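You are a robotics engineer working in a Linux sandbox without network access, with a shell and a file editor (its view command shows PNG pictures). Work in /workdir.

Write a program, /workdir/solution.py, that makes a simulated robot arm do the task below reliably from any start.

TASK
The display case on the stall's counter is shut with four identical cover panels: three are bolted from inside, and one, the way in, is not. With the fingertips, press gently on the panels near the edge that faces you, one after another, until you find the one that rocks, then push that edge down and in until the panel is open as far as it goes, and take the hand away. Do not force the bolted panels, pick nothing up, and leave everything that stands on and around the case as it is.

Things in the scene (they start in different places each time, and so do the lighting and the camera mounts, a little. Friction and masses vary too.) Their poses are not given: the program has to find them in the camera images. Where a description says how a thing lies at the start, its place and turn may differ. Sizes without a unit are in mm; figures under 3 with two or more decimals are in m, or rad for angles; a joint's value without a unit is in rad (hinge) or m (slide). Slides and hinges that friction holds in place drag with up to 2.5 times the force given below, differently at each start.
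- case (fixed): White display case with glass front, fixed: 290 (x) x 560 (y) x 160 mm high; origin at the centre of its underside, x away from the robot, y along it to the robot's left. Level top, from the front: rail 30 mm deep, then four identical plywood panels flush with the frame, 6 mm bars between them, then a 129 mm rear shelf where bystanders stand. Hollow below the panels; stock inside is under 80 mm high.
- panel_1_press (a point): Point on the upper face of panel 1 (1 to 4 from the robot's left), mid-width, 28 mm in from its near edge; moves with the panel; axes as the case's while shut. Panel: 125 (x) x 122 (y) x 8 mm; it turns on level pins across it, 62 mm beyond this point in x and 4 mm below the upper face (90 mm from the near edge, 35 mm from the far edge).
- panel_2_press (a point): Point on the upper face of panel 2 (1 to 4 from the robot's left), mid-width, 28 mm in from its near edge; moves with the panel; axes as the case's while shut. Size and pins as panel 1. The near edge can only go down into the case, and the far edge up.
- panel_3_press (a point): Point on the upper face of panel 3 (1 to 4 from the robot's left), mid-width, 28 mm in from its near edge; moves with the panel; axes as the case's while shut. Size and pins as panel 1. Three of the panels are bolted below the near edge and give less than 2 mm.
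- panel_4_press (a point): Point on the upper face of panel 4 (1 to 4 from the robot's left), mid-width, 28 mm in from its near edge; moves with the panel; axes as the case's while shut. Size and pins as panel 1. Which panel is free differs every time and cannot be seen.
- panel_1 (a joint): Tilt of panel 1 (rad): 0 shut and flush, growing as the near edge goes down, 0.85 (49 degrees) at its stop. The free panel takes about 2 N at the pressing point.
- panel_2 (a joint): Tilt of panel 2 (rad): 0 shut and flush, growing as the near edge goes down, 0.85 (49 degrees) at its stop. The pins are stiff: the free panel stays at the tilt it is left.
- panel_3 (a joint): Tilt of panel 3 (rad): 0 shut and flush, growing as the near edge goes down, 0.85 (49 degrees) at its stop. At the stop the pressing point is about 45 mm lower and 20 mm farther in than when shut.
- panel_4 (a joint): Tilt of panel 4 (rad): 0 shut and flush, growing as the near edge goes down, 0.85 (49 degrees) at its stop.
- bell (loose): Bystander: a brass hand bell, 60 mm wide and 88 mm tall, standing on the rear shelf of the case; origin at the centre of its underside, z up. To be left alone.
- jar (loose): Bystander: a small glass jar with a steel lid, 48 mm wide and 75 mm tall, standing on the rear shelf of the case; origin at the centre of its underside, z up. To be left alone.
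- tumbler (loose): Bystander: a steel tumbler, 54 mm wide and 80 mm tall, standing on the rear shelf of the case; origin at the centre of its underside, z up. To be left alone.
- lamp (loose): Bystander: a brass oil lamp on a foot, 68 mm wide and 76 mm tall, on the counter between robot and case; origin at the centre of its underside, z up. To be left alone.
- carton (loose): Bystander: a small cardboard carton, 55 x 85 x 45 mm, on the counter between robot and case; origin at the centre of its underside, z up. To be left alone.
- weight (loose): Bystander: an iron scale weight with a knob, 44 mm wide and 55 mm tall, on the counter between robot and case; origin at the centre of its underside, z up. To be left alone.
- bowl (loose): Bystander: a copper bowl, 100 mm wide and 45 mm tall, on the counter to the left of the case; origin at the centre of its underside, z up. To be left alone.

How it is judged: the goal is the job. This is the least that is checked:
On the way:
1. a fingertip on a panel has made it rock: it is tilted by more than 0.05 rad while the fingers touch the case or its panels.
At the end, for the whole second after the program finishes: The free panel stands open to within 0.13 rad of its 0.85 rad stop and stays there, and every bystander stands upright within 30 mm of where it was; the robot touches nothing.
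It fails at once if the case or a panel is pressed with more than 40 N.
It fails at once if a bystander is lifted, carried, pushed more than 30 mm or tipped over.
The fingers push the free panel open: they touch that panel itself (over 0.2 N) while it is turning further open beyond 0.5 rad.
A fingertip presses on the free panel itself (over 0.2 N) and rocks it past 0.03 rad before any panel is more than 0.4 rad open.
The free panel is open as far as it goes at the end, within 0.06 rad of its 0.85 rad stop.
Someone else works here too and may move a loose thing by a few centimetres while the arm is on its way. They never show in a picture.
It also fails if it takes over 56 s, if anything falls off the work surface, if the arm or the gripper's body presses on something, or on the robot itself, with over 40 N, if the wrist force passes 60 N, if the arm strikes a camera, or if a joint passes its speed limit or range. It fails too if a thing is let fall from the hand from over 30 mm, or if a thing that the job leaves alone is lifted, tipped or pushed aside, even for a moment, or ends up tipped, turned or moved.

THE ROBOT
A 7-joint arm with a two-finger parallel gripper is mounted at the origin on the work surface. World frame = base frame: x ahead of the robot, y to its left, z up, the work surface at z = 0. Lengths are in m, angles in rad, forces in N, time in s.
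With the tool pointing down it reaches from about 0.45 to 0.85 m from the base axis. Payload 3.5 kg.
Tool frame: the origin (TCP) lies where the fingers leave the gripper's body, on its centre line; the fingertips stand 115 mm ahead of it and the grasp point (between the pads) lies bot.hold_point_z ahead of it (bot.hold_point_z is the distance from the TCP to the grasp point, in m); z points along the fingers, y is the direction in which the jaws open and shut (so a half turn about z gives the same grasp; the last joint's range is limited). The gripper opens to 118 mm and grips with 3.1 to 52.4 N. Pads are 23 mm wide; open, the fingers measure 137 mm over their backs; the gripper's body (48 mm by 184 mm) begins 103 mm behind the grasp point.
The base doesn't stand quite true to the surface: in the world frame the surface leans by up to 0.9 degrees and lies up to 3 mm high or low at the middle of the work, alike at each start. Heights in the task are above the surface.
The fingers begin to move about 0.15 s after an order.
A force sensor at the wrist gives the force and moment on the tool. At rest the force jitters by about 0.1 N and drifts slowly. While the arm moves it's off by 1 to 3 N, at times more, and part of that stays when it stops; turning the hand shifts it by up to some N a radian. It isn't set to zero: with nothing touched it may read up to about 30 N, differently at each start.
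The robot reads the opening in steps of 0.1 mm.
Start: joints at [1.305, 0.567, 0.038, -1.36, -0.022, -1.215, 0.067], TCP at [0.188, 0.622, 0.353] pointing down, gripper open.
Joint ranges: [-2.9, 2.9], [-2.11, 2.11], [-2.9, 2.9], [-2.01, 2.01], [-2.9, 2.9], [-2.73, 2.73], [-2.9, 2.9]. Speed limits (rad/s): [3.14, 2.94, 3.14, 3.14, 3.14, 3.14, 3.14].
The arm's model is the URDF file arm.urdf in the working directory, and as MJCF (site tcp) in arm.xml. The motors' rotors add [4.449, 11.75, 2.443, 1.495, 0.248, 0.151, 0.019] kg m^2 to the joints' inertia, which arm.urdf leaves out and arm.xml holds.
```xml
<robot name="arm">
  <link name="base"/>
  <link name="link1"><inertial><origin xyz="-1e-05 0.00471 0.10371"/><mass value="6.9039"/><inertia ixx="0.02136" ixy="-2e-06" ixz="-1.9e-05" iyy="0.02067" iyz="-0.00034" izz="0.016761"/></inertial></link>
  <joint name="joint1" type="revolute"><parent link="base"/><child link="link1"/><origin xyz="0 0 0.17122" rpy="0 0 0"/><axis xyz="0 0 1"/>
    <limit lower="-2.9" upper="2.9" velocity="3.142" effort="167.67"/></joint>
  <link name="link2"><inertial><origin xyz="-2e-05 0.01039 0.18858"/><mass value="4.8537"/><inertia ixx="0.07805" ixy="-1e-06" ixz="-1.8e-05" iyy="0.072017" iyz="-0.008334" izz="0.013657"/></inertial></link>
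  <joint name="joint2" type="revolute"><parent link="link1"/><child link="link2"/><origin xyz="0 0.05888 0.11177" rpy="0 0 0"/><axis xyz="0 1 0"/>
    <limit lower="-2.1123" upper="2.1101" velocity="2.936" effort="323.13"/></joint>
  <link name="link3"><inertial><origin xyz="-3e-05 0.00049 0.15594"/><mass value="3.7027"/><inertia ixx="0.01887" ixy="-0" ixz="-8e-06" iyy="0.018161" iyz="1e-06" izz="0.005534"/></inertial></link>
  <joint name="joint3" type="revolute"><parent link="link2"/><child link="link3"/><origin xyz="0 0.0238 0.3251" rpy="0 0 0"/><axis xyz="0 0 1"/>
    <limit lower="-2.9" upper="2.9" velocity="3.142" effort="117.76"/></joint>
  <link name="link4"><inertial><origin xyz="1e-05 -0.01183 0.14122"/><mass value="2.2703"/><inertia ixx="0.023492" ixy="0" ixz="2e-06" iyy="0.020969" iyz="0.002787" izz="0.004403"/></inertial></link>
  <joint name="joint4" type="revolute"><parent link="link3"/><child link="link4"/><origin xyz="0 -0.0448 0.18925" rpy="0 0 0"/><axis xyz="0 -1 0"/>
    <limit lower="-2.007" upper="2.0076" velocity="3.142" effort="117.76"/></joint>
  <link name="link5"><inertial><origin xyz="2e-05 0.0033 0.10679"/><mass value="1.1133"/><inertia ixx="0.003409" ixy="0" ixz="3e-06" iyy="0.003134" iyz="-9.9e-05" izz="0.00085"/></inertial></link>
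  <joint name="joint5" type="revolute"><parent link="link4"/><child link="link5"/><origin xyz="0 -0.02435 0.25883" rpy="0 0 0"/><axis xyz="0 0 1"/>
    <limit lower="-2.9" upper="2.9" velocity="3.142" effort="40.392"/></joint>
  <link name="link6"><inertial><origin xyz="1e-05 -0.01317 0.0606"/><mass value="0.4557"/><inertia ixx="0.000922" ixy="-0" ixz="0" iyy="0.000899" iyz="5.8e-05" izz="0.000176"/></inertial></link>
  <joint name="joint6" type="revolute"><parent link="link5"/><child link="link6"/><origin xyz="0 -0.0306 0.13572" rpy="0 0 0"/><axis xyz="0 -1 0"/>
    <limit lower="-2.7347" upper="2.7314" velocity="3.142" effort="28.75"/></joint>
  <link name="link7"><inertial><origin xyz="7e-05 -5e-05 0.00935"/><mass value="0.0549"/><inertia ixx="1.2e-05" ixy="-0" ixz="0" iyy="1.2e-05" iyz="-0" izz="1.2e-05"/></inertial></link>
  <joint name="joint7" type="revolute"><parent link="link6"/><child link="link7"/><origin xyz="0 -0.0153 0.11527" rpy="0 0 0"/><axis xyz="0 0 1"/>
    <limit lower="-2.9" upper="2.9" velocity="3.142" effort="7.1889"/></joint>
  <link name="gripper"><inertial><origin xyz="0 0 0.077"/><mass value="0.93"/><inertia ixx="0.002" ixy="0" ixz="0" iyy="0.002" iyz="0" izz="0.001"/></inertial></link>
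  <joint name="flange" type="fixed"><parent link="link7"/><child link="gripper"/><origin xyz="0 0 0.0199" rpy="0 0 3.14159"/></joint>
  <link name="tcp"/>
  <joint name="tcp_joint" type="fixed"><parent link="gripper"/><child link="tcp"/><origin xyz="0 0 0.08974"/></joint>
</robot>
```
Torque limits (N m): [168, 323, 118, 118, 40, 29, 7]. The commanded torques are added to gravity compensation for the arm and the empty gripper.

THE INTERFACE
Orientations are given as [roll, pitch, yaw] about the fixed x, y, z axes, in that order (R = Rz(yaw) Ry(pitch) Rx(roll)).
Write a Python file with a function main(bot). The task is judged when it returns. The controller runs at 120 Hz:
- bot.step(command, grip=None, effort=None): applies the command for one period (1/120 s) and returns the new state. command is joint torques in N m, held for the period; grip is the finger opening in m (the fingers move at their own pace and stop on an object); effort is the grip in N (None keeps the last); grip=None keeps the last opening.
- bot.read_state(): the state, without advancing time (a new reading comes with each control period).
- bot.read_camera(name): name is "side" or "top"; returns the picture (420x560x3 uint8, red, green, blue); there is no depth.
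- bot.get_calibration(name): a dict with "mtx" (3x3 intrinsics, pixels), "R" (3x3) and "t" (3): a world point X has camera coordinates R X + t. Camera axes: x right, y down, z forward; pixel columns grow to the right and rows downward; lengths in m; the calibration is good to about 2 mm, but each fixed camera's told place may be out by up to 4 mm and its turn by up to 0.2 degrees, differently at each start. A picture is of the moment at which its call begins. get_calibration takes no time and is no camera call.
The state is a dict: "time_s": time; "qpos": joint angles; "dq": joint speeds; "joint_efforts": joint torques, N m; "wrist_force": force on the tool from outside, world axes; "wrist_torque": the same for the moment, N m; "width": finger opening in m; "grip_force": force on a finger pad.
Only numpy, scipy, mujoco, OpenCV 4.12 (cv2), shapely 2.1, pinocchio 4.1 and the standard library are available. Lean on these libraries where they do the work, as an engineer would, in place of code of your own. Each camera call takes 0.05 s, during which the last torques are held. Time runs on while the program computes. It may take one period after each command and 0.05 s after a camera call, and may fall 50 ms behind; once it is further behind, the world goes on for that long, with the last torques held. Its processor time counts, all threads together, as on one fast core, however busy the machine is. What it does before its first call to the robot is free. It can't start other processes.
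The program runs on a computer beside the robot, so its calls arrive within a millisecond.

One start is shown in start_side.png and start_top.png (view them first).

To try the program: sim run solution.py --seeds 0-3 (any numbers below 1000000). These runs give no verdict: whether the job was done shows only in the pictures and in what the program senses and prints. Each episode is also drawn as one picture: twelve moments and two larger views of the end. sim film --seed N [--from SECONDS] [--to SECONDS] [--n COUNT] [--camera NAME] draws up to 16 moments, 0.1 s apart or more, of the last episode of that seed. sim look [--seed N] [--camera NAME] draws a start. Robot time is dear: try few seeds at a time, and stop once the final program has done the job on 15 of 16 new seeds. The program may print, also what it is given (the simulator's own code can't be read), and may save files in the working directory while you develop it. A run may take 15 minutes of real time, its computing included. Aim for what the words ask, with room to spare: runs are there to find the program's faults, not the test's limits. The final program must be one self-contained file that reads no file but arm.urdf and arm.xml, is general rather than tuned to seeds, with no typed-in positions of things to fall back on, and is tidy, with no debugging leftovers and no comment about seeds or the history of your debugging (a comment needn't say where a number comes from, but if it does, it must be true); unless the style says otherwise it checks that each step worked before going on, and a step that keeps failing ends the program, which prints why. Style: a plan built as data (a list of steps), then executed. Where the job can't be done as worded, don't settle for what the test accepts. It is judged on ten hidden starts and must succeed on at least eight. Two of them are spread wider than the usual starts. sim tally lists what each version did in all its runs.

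View /workdir/start_side.png

View /workdir/start_top.png

```bash
cd /workdir; ls -la; cat arm.xml; sim --help; nproc
```

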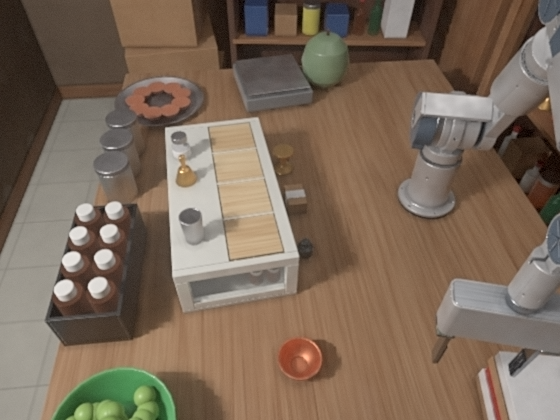

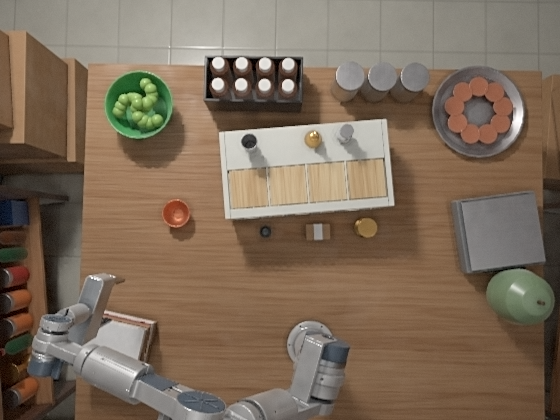

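```text
total 640
drwxr-xr-x  3 agent agent   4096 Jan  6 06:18 .
drwxr-xr-x 23 root  root    4096 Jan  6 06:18 ..
-rw-r--r--  1 agent agent   3471 Jan  1  1970 arm.urdf
-rw-r--r--  1 agent agent   2404 Jan  1  1970 arm.xml
drwxr-xr-x  2 agent agent   4096 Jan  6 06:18 pics
-rw-r--r--  1 agent agent 315222 Jan  1  1970 start_side.png
-rw-r--r--  1 agent agent 317869 Jan  1  1970 start_top.png
<mujoco model="arm">
  <compiler angle="radian" eulerseq="XYZ"/>
  <worldbody>
    <body name="link1" pos="0 0 0.17122" euler="0 0 0">
      <joint name="joint1" axis="0 0 1" range="-2.9 2.9" armature="4.45"/>
      <inertial pos="-1e-05 0.00471 0.10371" mass="6.9039" fullinertia="0.02136 0.02067 0.016761 -2e-06 -1.9e-05 -0.00034"/>
      <body name="link2" pos="0 0.05888 0.11177" euler="0 0 0">
        <joint name="joint2" axis="0 1 0" range="-2.1123 2.1101" armature="11.7"/>
        <inertial pos="-2e-05 0.01039 0.18858" mass="4.8537" fullinertia="0.07805 0.072017 0.013657 -1e-06 -1.8e-05 -0.008334"/>
        <body name="link3" pos="0 0.0238 0.3251" euler="0 0 0">
          <joint name="joint3" axis="0 0 1" range="-2.9 2.9" armature="2.44"/>
          <inertial pos="-3e-05 0.00049 0.15594" mass="3.7027" fullinertia="0.01887 0.018161 0.005534 -0 -8e-06 1e-06"/>
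          <body name="link4" pos="0 -0.0448 0.18925" euler="0 0 0">
            <joint name="joint4" axis="0 -1 0" range="-2.007 2.0076" armature="1.5"/>
            <inertial pos="1e-05 -0.01183 0.14122" mass="2.2703" fullinertia="0.023492 0.020969 0.004403 0 2e-06 0.002787"/>
            <body name="link5" pos="0 -0.02435 0.25883" euler="0 0 0">
              <joint name="joint5" axis="0 0 1" range="-2.9 2.9" armature="0.248"/>
              <inertial pos="2e-05 0.0033 0.10679" mass="1.1133" fullinertia="0.003409 0.003134 0.00085 0 3e-06 -9.9e-05"/>
              <body name="link6" pos="0 -0.0306 0.13572" euler="0 0 0">
                <joint name="joint6" axis="0 -1 0" range="-2.7347 2.7314" armature="0.151"/>
                <inertial pos="1e-05 -0.01317 0.0606" mass="0.4557" fullinertia="0.000922 0.000899 0.000176 -0 0 5.8e-05"/>
                <body name="link7" pos="0 -0.0153 0.11527" euler="0 0 0">
                  <joint name="joint7" axis="0 0 1" range="-2.9 2.9" armature="0.0186"/>
                  <inertial pos="7e-05 -5e-05 0.00935" mass="0.0549" fullinertia="1.2e-05 1.2e-05 1.2e-05 -0 0 -0"/>
                  <body name="gripper" pos="0 0 0.0199" euler="0 0 3.14159">
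                    <inertial pos="0 0 0.077" mass="0.93" diaginertia="0.002 0.002 0.001"/>
                    <site name="tcp" pos="0 0 0.08974"/>
                  </body>
                </body>
              </body>
            </body>
          </body>
        </body>
      </body>
    </body>
  </worldbody>
</mujoco>usage: sim [-h] {run,look,film,tally} ...

positional arguments:
  {run,look,film,tally}

options:
  -h, --help            show this help message and exit
4
```

```bash
cd /workdir; sim run --help; sim look --help; sim film --help; for s in 1 2 3; do sim look --seed $s; done; ls pics
```

```text
usage: sim run [-h] [--seeds SEEDS] [--film] program

positional arguments:
  program

options:
  -h, --help     show this help message and exit
  --seeds SEEDS
  --film
usage: sim look [-h] [--seed SEED] [--camera CAMERA]

options:
  -h, --help       show this help message and exit
  --seed SEED
  --camera CAMERA
usage: sim film [-h] [--seed SEED] [--from START] [--to STOP] [--n N]
                [--camera CAMERA]

options:
  -h, --help       show this help message and exit
  --seed SEED
  --from START
  --to STOP
  --n N
  --camera CAMERA
picture: /workdir/pics/look_1.png
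picture: /workdir/pics/look_2.png
picture: /workdir/pics/look_3.png
look_1.png
look_2.png
look_3.png
```

View /workdir/pics/look_1.png

View /workdir/pics/look_2.png

View /workdir/pics/look_3.png

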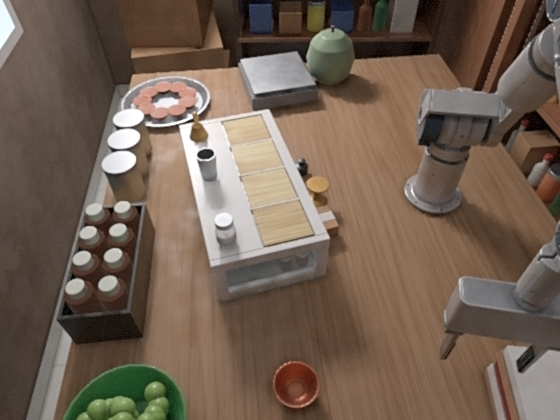

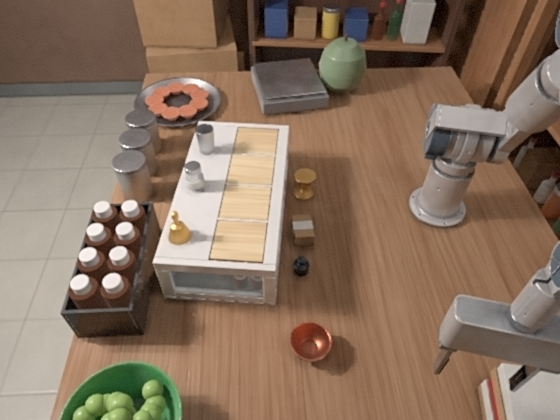

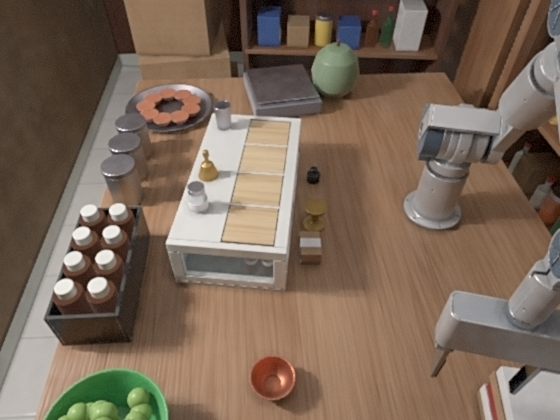

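```bash
cd /workdir; mkdir -p data; cat > grab.py <<'E'
import numpy as np, pickle, glob
def main(bot):
    d={n:(bot.read_camera(n),bot.get_calibration(n)) for n in ("top","side")}
    s=bot.read_state()
    print(s, bot.hold_point_z, [a for a in dir(bot) if a[0]!='_'])
    for n in d: print(n,d[n][1], -np.array(d[n][1]['R']).T@d[n][1]['t'])
    k=len(glob.glob('data/g*.pkl'))
    import hashlib
    pickle.dump(d,open('data/g_%s.pkl'%hashlib.md5(d['top'][0].tobytes()).hexdigest()[:6],'wb'))
E
sim run grab.py --seeds 0-5; ls data pics
```

```text
seed 0: ran (1.4 s)
  peaks (forces smoothed over 0.04 s; joint_speed as a share of its limit): {'wrist_N': 0.02, 'joint_speed': 0.0}
  printed:
    {'time_s': 0.1, 'qpos': array([ 1.30480336,  0.56744302,  0.03860221, -1.36060705, -0.02200392,
           -1.21529433,  0.06700753]), 'dq': array([ 0.00146677,  0.00124135, -0.0021286 , -0.00018194,  0.00239503,
           -0.00066712, -0.0005387 ]), 'joint_efforts': array([ 7.25427888e-02, -3.95757832e+01, -1.60984394e+00,  1.19629126e+01,
           -5.80102363e-01,  2.99244739e-02,  6.11450159e-02]), 'wrist_force': array([  5.79151695,  10.94859584, -18.50134789]), 'wrist_torque': array([ 0.27750912, -0.36115598, -0.13350505]), 'grip_force': 0.0, 'width': 0.117938} 0.1033 ['PlanningError', 'get_calibration', 'hold_point_z', 'read_camera', 'read_state', 'step']
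    top {'mtx': array([[410.48232057,   0.        , 273.676171  ],
           [  0.        , 410.48232057, 211.96909867],
           [  0.        ,   0.        ,   1.        ]]), 'R': array([[-0.00593083, -0.99997695, -0.00330531],
           [-0.99749759,  0.00614893, -0.07043255],
           [ 0.07045125,  0.00287932, -0.99751107]]), 't': array([0.13126687, 0.5039053 , 1.47690574])} [0.39937298 0.12391289 1.50915504]
    side {'mtx': array([[436.61177317,   0.        , 276.92476903],
           [  0.        , 436.61177317, 217.09736267],
           [  0.        ,   0.        ,   1.        ]]), 'R': array([[-0.99787342,  0.06430133,  0.01067609],
           [ 0.04075604,  0.74333644, -0.66767498],
           [-0.05086832, -0.66582   , -0.74437634]]), 't': array([ 0.48944032, -0.04079611,  1.33557627])} [0.5580007  0.88810697 0.96170753]
seed 1: ran (1.4 s)
  peaks (forces smoothed over 0.04 s; joint_speed as a share of its limit): {'wrist_N': 0.02, 'joint_speed': 0.0}
  printed:
    {'time_s': 0.1, 'qpos': array([ 1.30481055,  0.56744947,  0.03860161, -1.36062275, -0.02200241,
           -1.21528681,  0.06699404]), 'dq': array([ 0.00113062, -0.0010833 ,  0.00077502, -0.00024486, -0.00075582,
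            0.00055281, -0.00098346]), 'joint_efforts': array([ 9.04876714e-02, -3.95457240e+01, -1.65309859e+00,  1.18983435e+01,
           -5.27117165e-01,  2.28371560e-02, -9.60432505e-02]), 'wrist_force': array([  1.842318  , -10.62861711,  -4.73562112]), 'wrist_torque': array([-0.10886486,  0.03303835, -0.12072044]), 'grip_force': 0.0, 'width': 0.117938} 0.1033 ['PlanningError', 'get_calibration', 'hold_point_z', 'read_camera', 'read_state', 'step']
    top {'mtx': array([[410.48232057,   0.        , 273.676171  ],
           [  0.        , 410.48232057, 211.96909867],
           [  0.        ,   0.        ,   1.        ]]), 'R': array([[-0.02020701, -0.99977352, -0.00667786],
           [-0.99673326,  0.02066705, -0.07807487],
           [ 0.0781952 ,  0.00507839, -0.99692513]]), 't': array([0.15158387, 0.49984717, 1.49636563])} [0.38426874 0.13362005 1.53180227]
    side {'mtx': array([[436.61177317,   0.        , 276.92476903],
           [  0.        , 436.61177317, 217.09736267],
           [  0.        ,   0.        ,   1.        ]]), 'R': array([[-0.9948163 ,  0.10012281, -0.01777524],
           [ 0.08674578,  0.74435201, -0.66212933],
           [-0.05306322, -0.66023898, -0.74917874]]), 't': array([ 0.48155634, -0.07398283,  1.35666027])} [0.55746655 0.90257448 0.9759546 ]
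seed 2: ran (1.4 s)
  peaks (forces smoothed over 0.04 s; joint_speed as a share of its limit): {'wrist_N': 0.02, 'joint_speed': 0.0}
  printed:
    {'time_s': 0.1, 'qpos': array([ 1.30477296,  0.56743193,  0.03859044, -1.36061299, -0.02200809,
           -1.21529463,  0.06700509]), 'dq': array([ 0.00175808,  0.00170959,  0.00143156, -0.00058317, -0.00300469,
            0.00068758,  0.00042163]), 'joint_efforts': array([ 1.16964677e-01, -3.95742204e+01, -1.67419676e+00,  1.19000916e+01,
           -4.87550183e-01, -6.68685580e-02, -3.90746901e-02]), 'wrist_force': array([ -0.36470519,  -4.07686536, -16.11698986]), 'wrist_torque': array([ 0.13481822,  0.22958825, -0.06556609]), 'grip_force': 0.0, 'width': 0.117938} 0.1033 ['PlanningError', 'get_calibration', 'hold_point_z', 'read_camera', 'read_state', 'step']
    top {'mtx': array([[410.48232057,   0.        , 273.676171  ],
           [  0.        , 410.48232057, 211.96909867],
           [  0.        ,   0.        ,   1.        ]]), 'R': array([[ 0.01487348, -0.99974847,  0.016786  ],
           [-0.99710669, -0.01608159, -0.07429424],
           [ 0.0745455 , -0.01563242, -0.99709508]]), 't': array([0.11985281, 0.50927307, 1.50353856])} [0.39393491 0.15151654 1.53499511]
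    side {'mtx': array([[436.61177317,   0.        , 276.92476903],
           [  0.        , 436.61177317, 217.09736267],
           [  0.        ,   0.        ,   1.        ]]), 'R': array([[-9.98692530e-01,  5.11186742e-02, -3.33083793e-04],
           [ 3.85409155e-02,  7.48651565e-01, -6.61842453e-01],
           [-3.35831450e-02, -6.60989951e-01, -7.49642886e-01]]), 't': array([ 0.50645683, -0.03888107,  1.36454466])} [0.55311886 0.90516928 0.99735675]
seed 3: ran (1.4 s)
  peaks (forces smoothed over 0.04 s; joint_speed as a share of its limit): {'wrist_N': 0.02, 'joint_speed': 0.0}
  printed:
    {'time_s': 0.1, 'qpos': array([ 1.30479241,  0.56744442,  0.03860434, -1.36061619, -0.02201756,
           -1.21530135,  0.0669983 ]), 'dq': array([-9.30335810e-05,  8.34658257e-04,  2.29015720e-04,  1.21586028e-03,
           -2.15663997e-03, -9.15115720e-04, -7.03886112e-04]), 'joint_efforts': array([ 9.16050798e-02, -3.96253669e+01, -1.65747715e+00,  1.18140031e+01,
           -5.90174435e-01, -2.31607378e-02,  2.57619063e-02]), 'wrist_force': array([ 5.13555189e+00, -3.56892817e-03,  4.90528852e-01]), 'wrist_torque': array([-0.00782295, -0.07996865, -0.04372584]), 'grip_force': 0.0, 'width': 0.117938} 0.1033 ['PlanningError', 'get_calibration', 'hold_point_z', 'read_camera', 'read_state', 'step']
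    top {'mtx': array([[410.48232057,   0.        , 273.676171  ],
           [  0.        , 410.48232057, 211.96909867],
           [  0.        ,   0.        ,   1.        ]]), 'R': array([[ 0.02337125, -0.99964896, -0.01247997],
           [-0.99847316, -0.02271514, -0.05035238],
           [ 0.05005122,  0.01363772, -0.99865354]]), 't': array([0.14419634, 0.48698435, 1.51200233])} [0.40719319 0.13458738 1.53628687]
    side {'mtx': array([[436.61177317,   0.        , 276.92476903],
           [  0.        , 436.61177317, 217.09736267],
           [  0.        ,   0.        ,   1.        ]]), 'R': array([[-0.99794637,  0.06397447,  0.0032094 ],
           [ 0.04425967,  0.72489885, -0.68743199],
           [-0.04630459, -0.68587822, -0.72624167]]), 't': array([ 0.47518299, -0.02251715,  1.34735597])} [0.53759251 0.91004518 0.96150198]
seed 4: ran (1.4 s)
  peaks (forces smoothed over 0.04 s; joint_speed as a share of its limit): {'wrist_N': 0.02, 'joint_speed': 0.0}
  printed:
    {'time_s': 0.1, 'qpos': array([ 1.30480017,  0.56744508,  0.0386091 , -1.36060436, -0.02201177,
           -1.21530498,  0.06701919]), 'dq': array([ 4.44990445e-05,  6.44113008e-04, -3.82573208e-04,  9.95894994e-04,
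           -9.64361245e-04, -7.85552984e-04, -1.43642873e-03]), 'joint_efforts': array([ 1.20356335e-01, -3.95761824e+01, -1.63423900e+00,  1.19673964e+01,
           -5.29823051e-01, -1.69882101e-02, -2.56744234e-02]), 'wrist_force': array([-13.16425517,  -1.17011766,  -3.96609393]), 'wrist_torque': array([ 0.01100771,  0.4180065 , -0.14370018]), 'grip_force': 0.0, 'width': 0.117938} 0.1033 ['PlanningError', 'get_calibration', 'hold_point_z', 'read_camera', 'read_state', 'step']
    top {'mtx': array([[410.48232057,   0.        , 273.676171  ],
           [  0.        , 410.48232057, 211.96909867],
           [  0.        ,   0.        ,   1.        ]]), 'R': array([[ 0.01342813, -0.99977104, -0.01665991],
           [-0.99660137, -0.01202758, -0.0814926 ],
           [ 0.08127357,  0.01769758, -0.9965347 ]]), 't': array([0.14118043, 0.51021892, 1.49726211])} [0.38490125 0.12078688 1.53600477]
    side {'mtx': array([[436.61177317,   0.        , 276.92476903],
           [  0.        , 436.61177317, 217.09736267],
           [  0.        ,   0.        ,   1.        ]]), 'R': array([[-0.99209285,  0.1254919 ,  0.00188421],
           [ 0.0932305 ,  0.74693067, -0.65833324],
           [-0.08402286, -0.65295204, -0.75272425]]), 't': array([ 0.45681126, -0.05579462,  1.36564537])} [0.57314638 0.87604953 0.99036221]
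seed 5: ran (1.4 s)
  peaks (forces smoothed over 0.04 s; joint_speed as a share of its limit): {'wrist_N': 0.02, 'joint_speed': 0.0}
  printed:
    {'time_s': 0.1, 'qpos': array([ 1.30480545,  0.56742072,  0.03860798, -1.36062045, -0.02203043,
           -1.21529278,  0.06699565]), 'dq': array([-0.0012039 , -0.00278758, -0.00241178,  0.00114479, -0.0006149 ,
           -0.00228978,  0.00078555]), 'joint_efforts': array([ 8.58647419e-02, -3.95507843e+01, -1.63532692e+00,  1.19387768e+01,
           -6.11044374e-01, -3.26373696e-02,  5.39585255e-02]), 'wrist_force': array([  2.58048969, -12.96296611,  -2.64181537]), 'wrist_torque': array([-0.76896818, -0.25200106,  0.54748865]), 'grip_force': 0.0, 'width': 0.117938} 0.1033 ['PlanningError', 'get_calibration', 'hold_point_z', 'read_camera', 'read_state', 'step']
    top {'mtx': array([[410.48232057,   0.        , 273.676171  ],
           [  0.        , 410.48232057, 211.96909867],
           [  0.        ,   0.        ,   1.        ]]), 'R': array([[-0.01490011, -0.99984689,  0.0091747 ],
           [-0.99771037,  0.01426163, -0.06611066],
           [ 0.06596969, -0.01013875, -0.99777012]]), 't': array([0.13801909, 0.49092846, 1.49538503])} [0.39321083 0.14615786 1.52323981]
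    side {'mtx': array([[436.61177317,   0.        , 276.92476903],
           [  0.        , 436.61177317, 217.09736267],
           [  0.        ,   0.        ,   1.        ]]), 'R': array([[-0.99584224,  0.08866033, -0.02091861],
           [ 0.07964212,  0.73590591, -0.67238354],
           [-0.04421962, -0.67125393, -0.73990728]]), 't': array([ 0.48008701, -0.04594788,  1.35297519])} [0.54157836 0.89943856 0.98022434]
6 run
data:
g_17c7c0.pkl
g_21ee1a.pkl
g_3d4132.pkl
g_612025.pkl
g_b07214.pkl
g_dcdb2f.pkl

pics:
look_1.png
look_2.png
look_3.png
```

```bash
cd /workdir; cat > rect.py <<'E'
import numpy as np, cv2, pickle, glob
rows=[]
for f in sorted(glob.glob('data/g_*.pkl')):
    d=pickle.load(open(f,'rb')); r=[]
    for n in ('top','side'):
        im,c=d[n]
        A=np.array([[0,-.0012,.9],[-.0012,0,.45],[0,0,.16],[0,0,1]])
        H=c['mtx']@np.c_[c['R'],c['t']]@A
        r.append(cv2.warpPerspective(im,H,(720,420),flags=cv2.WARP_INVERSE_MAP|cv2.INTER_CUBIC))
    rows.append(np.hstack(r))
cv2.imwrite('pics/r0.png',np.vstack(rows[:3])[...,::-1]);cv2.imwrite('pics/r1.png',np.vstack(rows[3:])[...,::-1])
im=cv2.imread('start_side.png')[230:400,400:560];cv2.imwrite('pics/g.png',cv2.resize(im,None,fx=5,fy=5,interpolation=cv2.INTER_CUBIC))
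E
python3 rect.py
```

View /workdir/pics/r0.png

View /workdir/pics/r1.png

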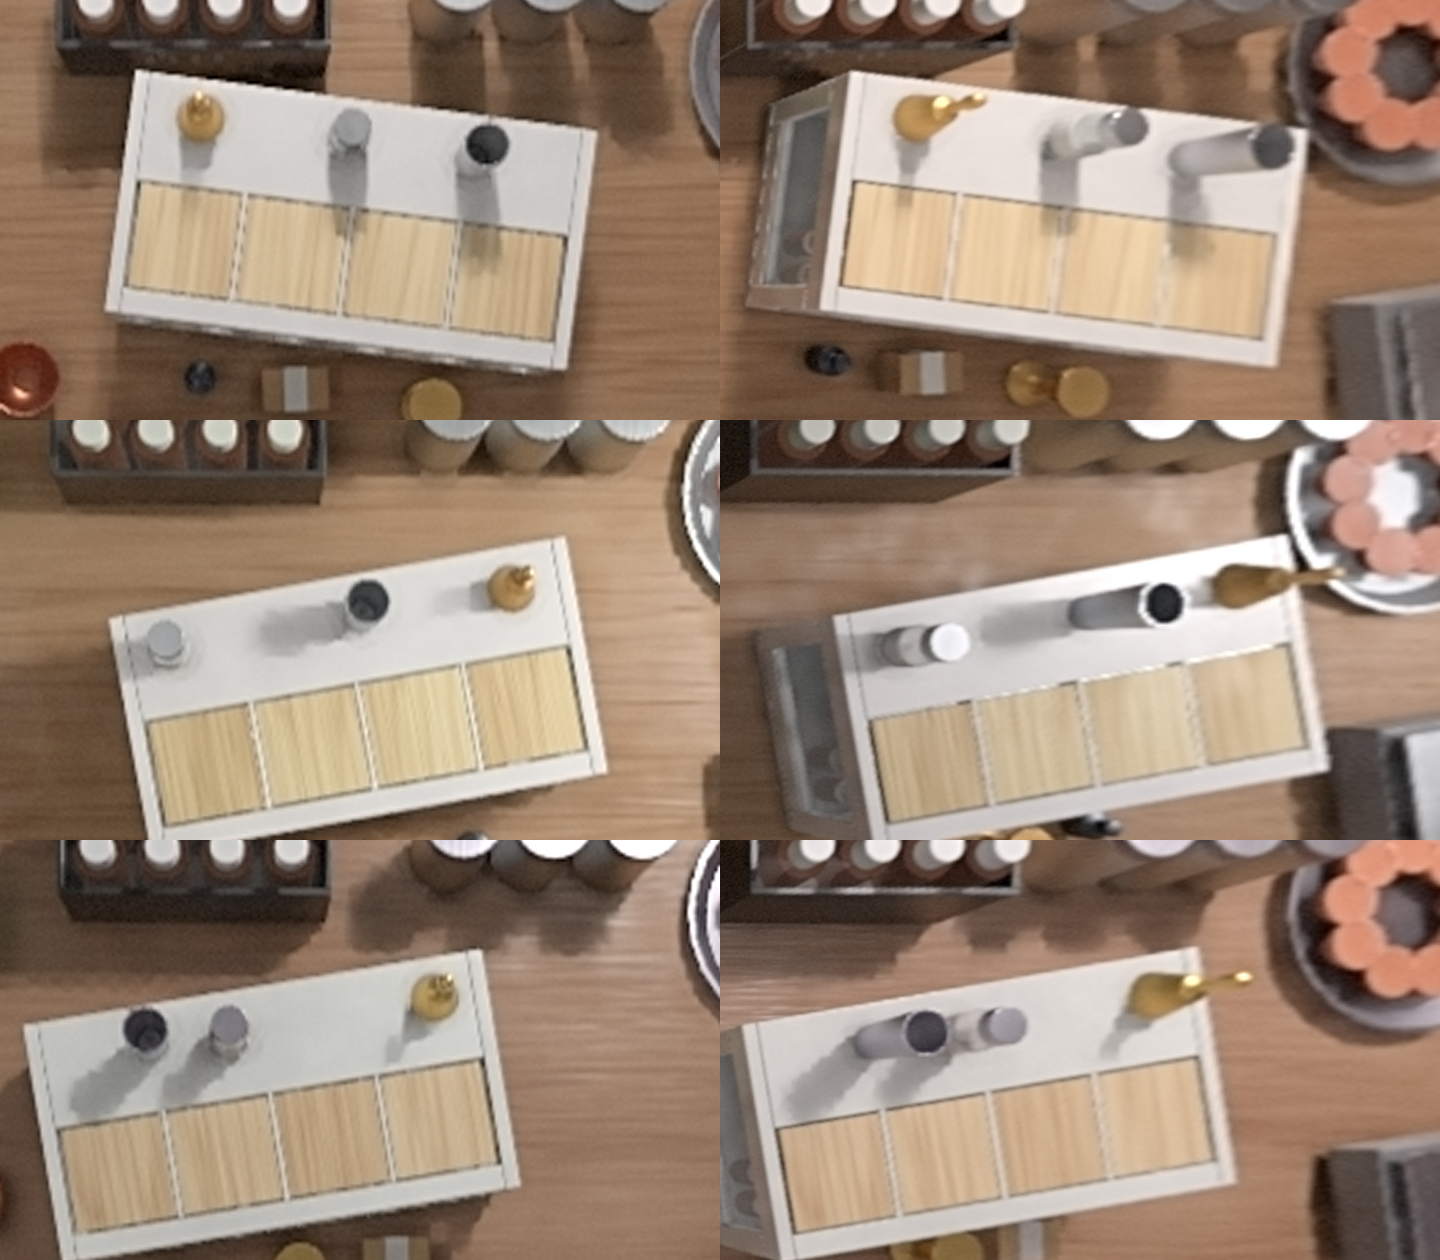

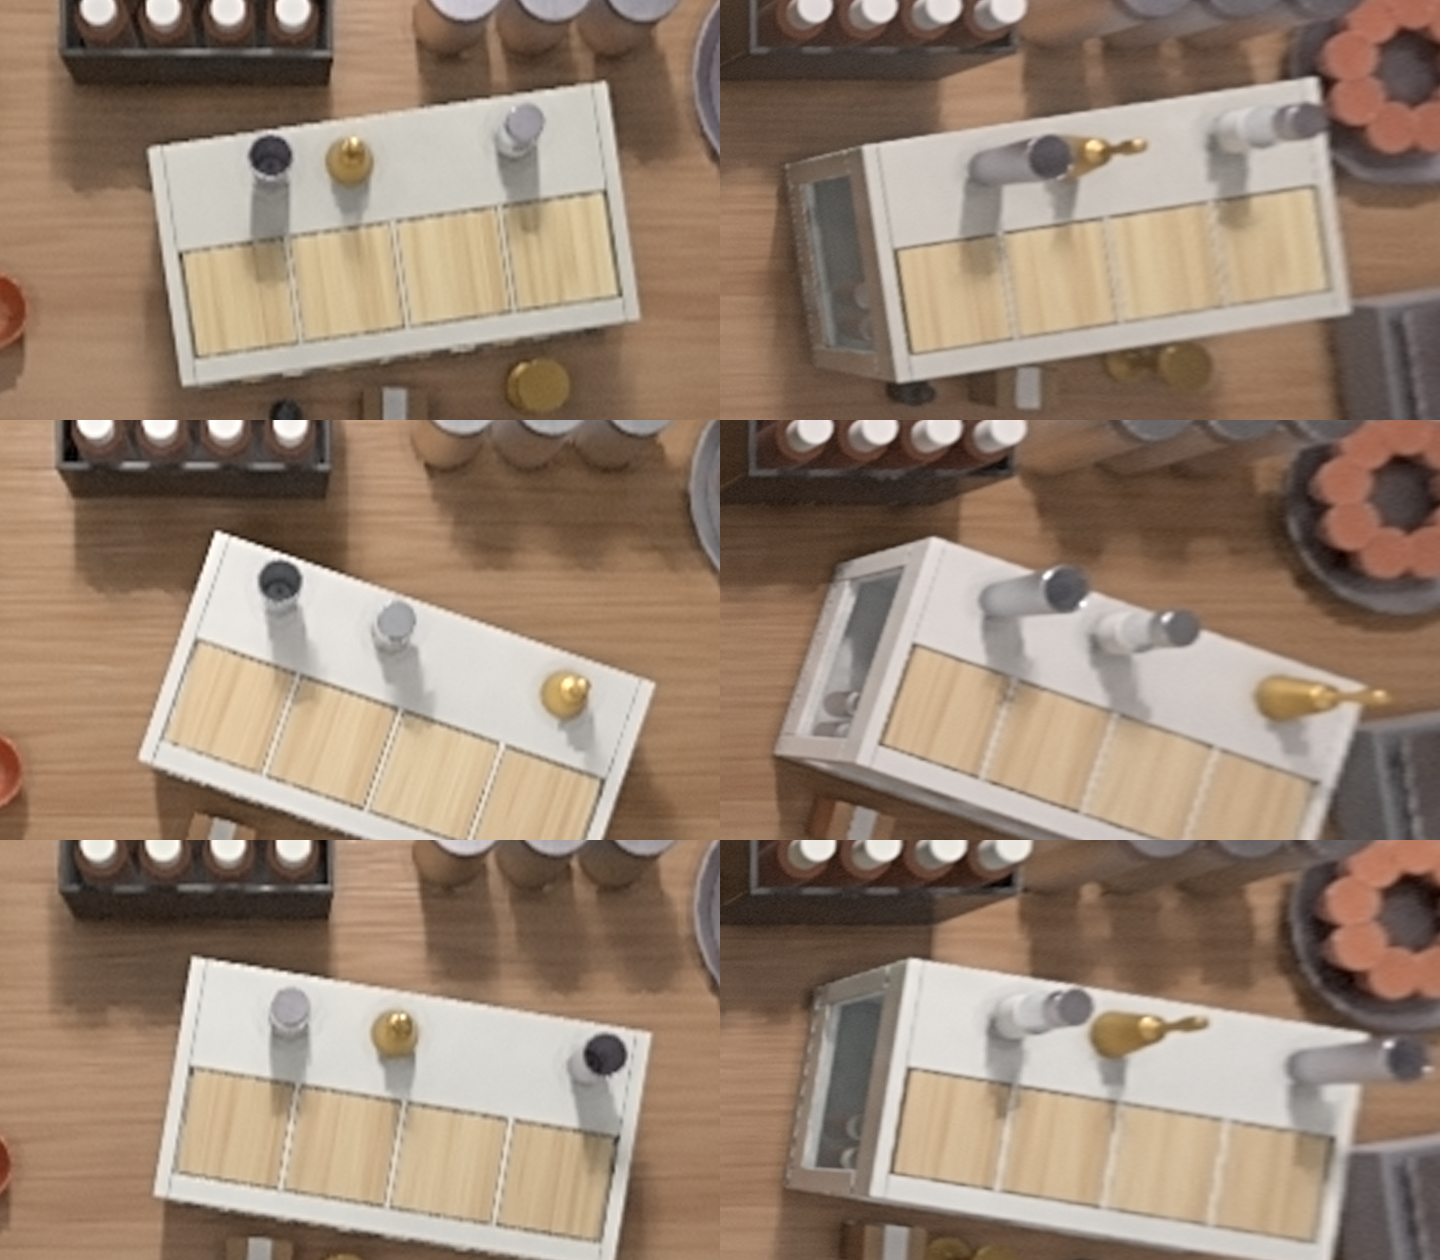

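```bash
cd /workdir; cat > vis.py <<'E'
import numpy as np, cv2, pickle, glob
# panel pitch from the bar positions
for f in sorted(glob.glob('data/g_*.pkl')):
    d=pickle.load(open(f,'rb')); im,c=d['top']
    A=np.array([[0,-.001,.95],[-.001,0,.5],[0,0,.16],[0,0,1]])
    H=c['mtx']@np.c_[c['R'],c['t']]@A
    r=cv2.warpPerspective(im,H,(1000,700),flags=cv2.WARP_INVERSE_MAP|cv2.INTER_CUBIC)
    h=cv2.cvtColor(r,cv2.COLOR_RGB2HSV); m=((h[...,1]<50)&(h[...,2]>140)).astype('u1')
    m=cv2.morphologyEx(m,cv2.MORPH_OPEN,np.ones((5,5)))
    cs=max(cv2.findContours(m,cv2.RETR_EXTERNAL,cv2.CHAIN_APPROX_SIMPLE)[0],key=cv2.contourArea)
    (cx,cy),(w,hh),a=cv2.minAreaRect(cs)
    if w<hh: w,hh,a=hh,w,a-90
    M=cv2.getRotationMatrix2D((cx,cy),a,1);M[:,2]+=[300-cx,160-cy]
    s=cv2.warpAffine(r,M,(600,320)).astype(float)
    print(w,hh,a)
    import matplotlib; matplotlib.use('Agg'); import matplotlib.pyplot as P
    P.subplot(211);P.plot(np.arange(600)-300,s[170:260,:,2].mean(0));P.subplot(212);P.plot(160-np.arange(320),s[:,60:540,2].mean(1))
P.gcf().set_size_inches(16,9);P.subplot(211);P.xticks(range(-300,301,20));P.grid();P.subplot(212);P.xticks(range(-160,161,10));P.grid();P.savefig('pics/p.png')
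E
python3 vis.py
```

View /workdir/pics/p.png

```text
561.3292236328125 301.4725341796875 7.501132488250732
Traceback (most recent call last):
  File "/workdir/vis.py", line 16, in <module>
    import matplotlib; matplotlib.use('Agg'); import matplotlib.pyplot as P
    ^^^^^^^^^^^^^^^^^
ModuleNotFoundError: No module named 'matplotlib'
```

```text
The path /workdir/pics/p.png does not exist. Please provide a valid path.
```

```bash
cd /workdir; sed -i '/matplotlib/d;/^    P\./d;/^P\./d' vis.py; cat >> vis.py <<'E'
    from scipy.signal import find_peaks
    from scipy.ndimage import gaussian_filter1d as g
    for p,o in ((s[170:260,:,2].mean(0),300),(s[:,60:540,2].mean(1),160)):
        gr=np.abs(g(p,1,order=1)); print('  ',find_peaks(gr,height=4)[0]-o)
E
python3 vis.py
```

```text
561.3292236328125 301.4725341796875 7.501132488250732
   [-279 -262 -255 -132 -127   -6   -2    3  128  132  256  262  280]
   [-150  -21  -15  106  112  141  152]
559.3721923828125 291.8959655761719 -10.241279602050781
   [-279 -261 -255 -132 -127   -6   -2    3   11  123  128  132  255  261
  278]
   [-145  -18  -12  109  115  145]
561.91748046875 293.3537902832031 -9.542404174804688
   [-281 -263 -256 -133 -128   -3    1  126  130  254  260  277]
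   [-145  -17  -11  110  115  146]
559.0738525390625 297.1692810058594 -8.214813232421875
   [-279 -260 -255 -131 -127   -2    2    6  119  123  127  131  136  255
  261  278]
   [-148  -20  -14  107  113  143  149]
561.35595703125 295.8365173339844 19.025606155395508
   [-279 -263 -258 -132 -128   -6   -2    2  123  127  132  255  261  279]
   [-147  -19  -13  109  114  145]
561.3701171875 296.65130615234375 9.317086219787598
   [-279 -263 -132 -127   -2    2  127  132  256  262  280]
   [-147  -18  -12  108  114  145]
```

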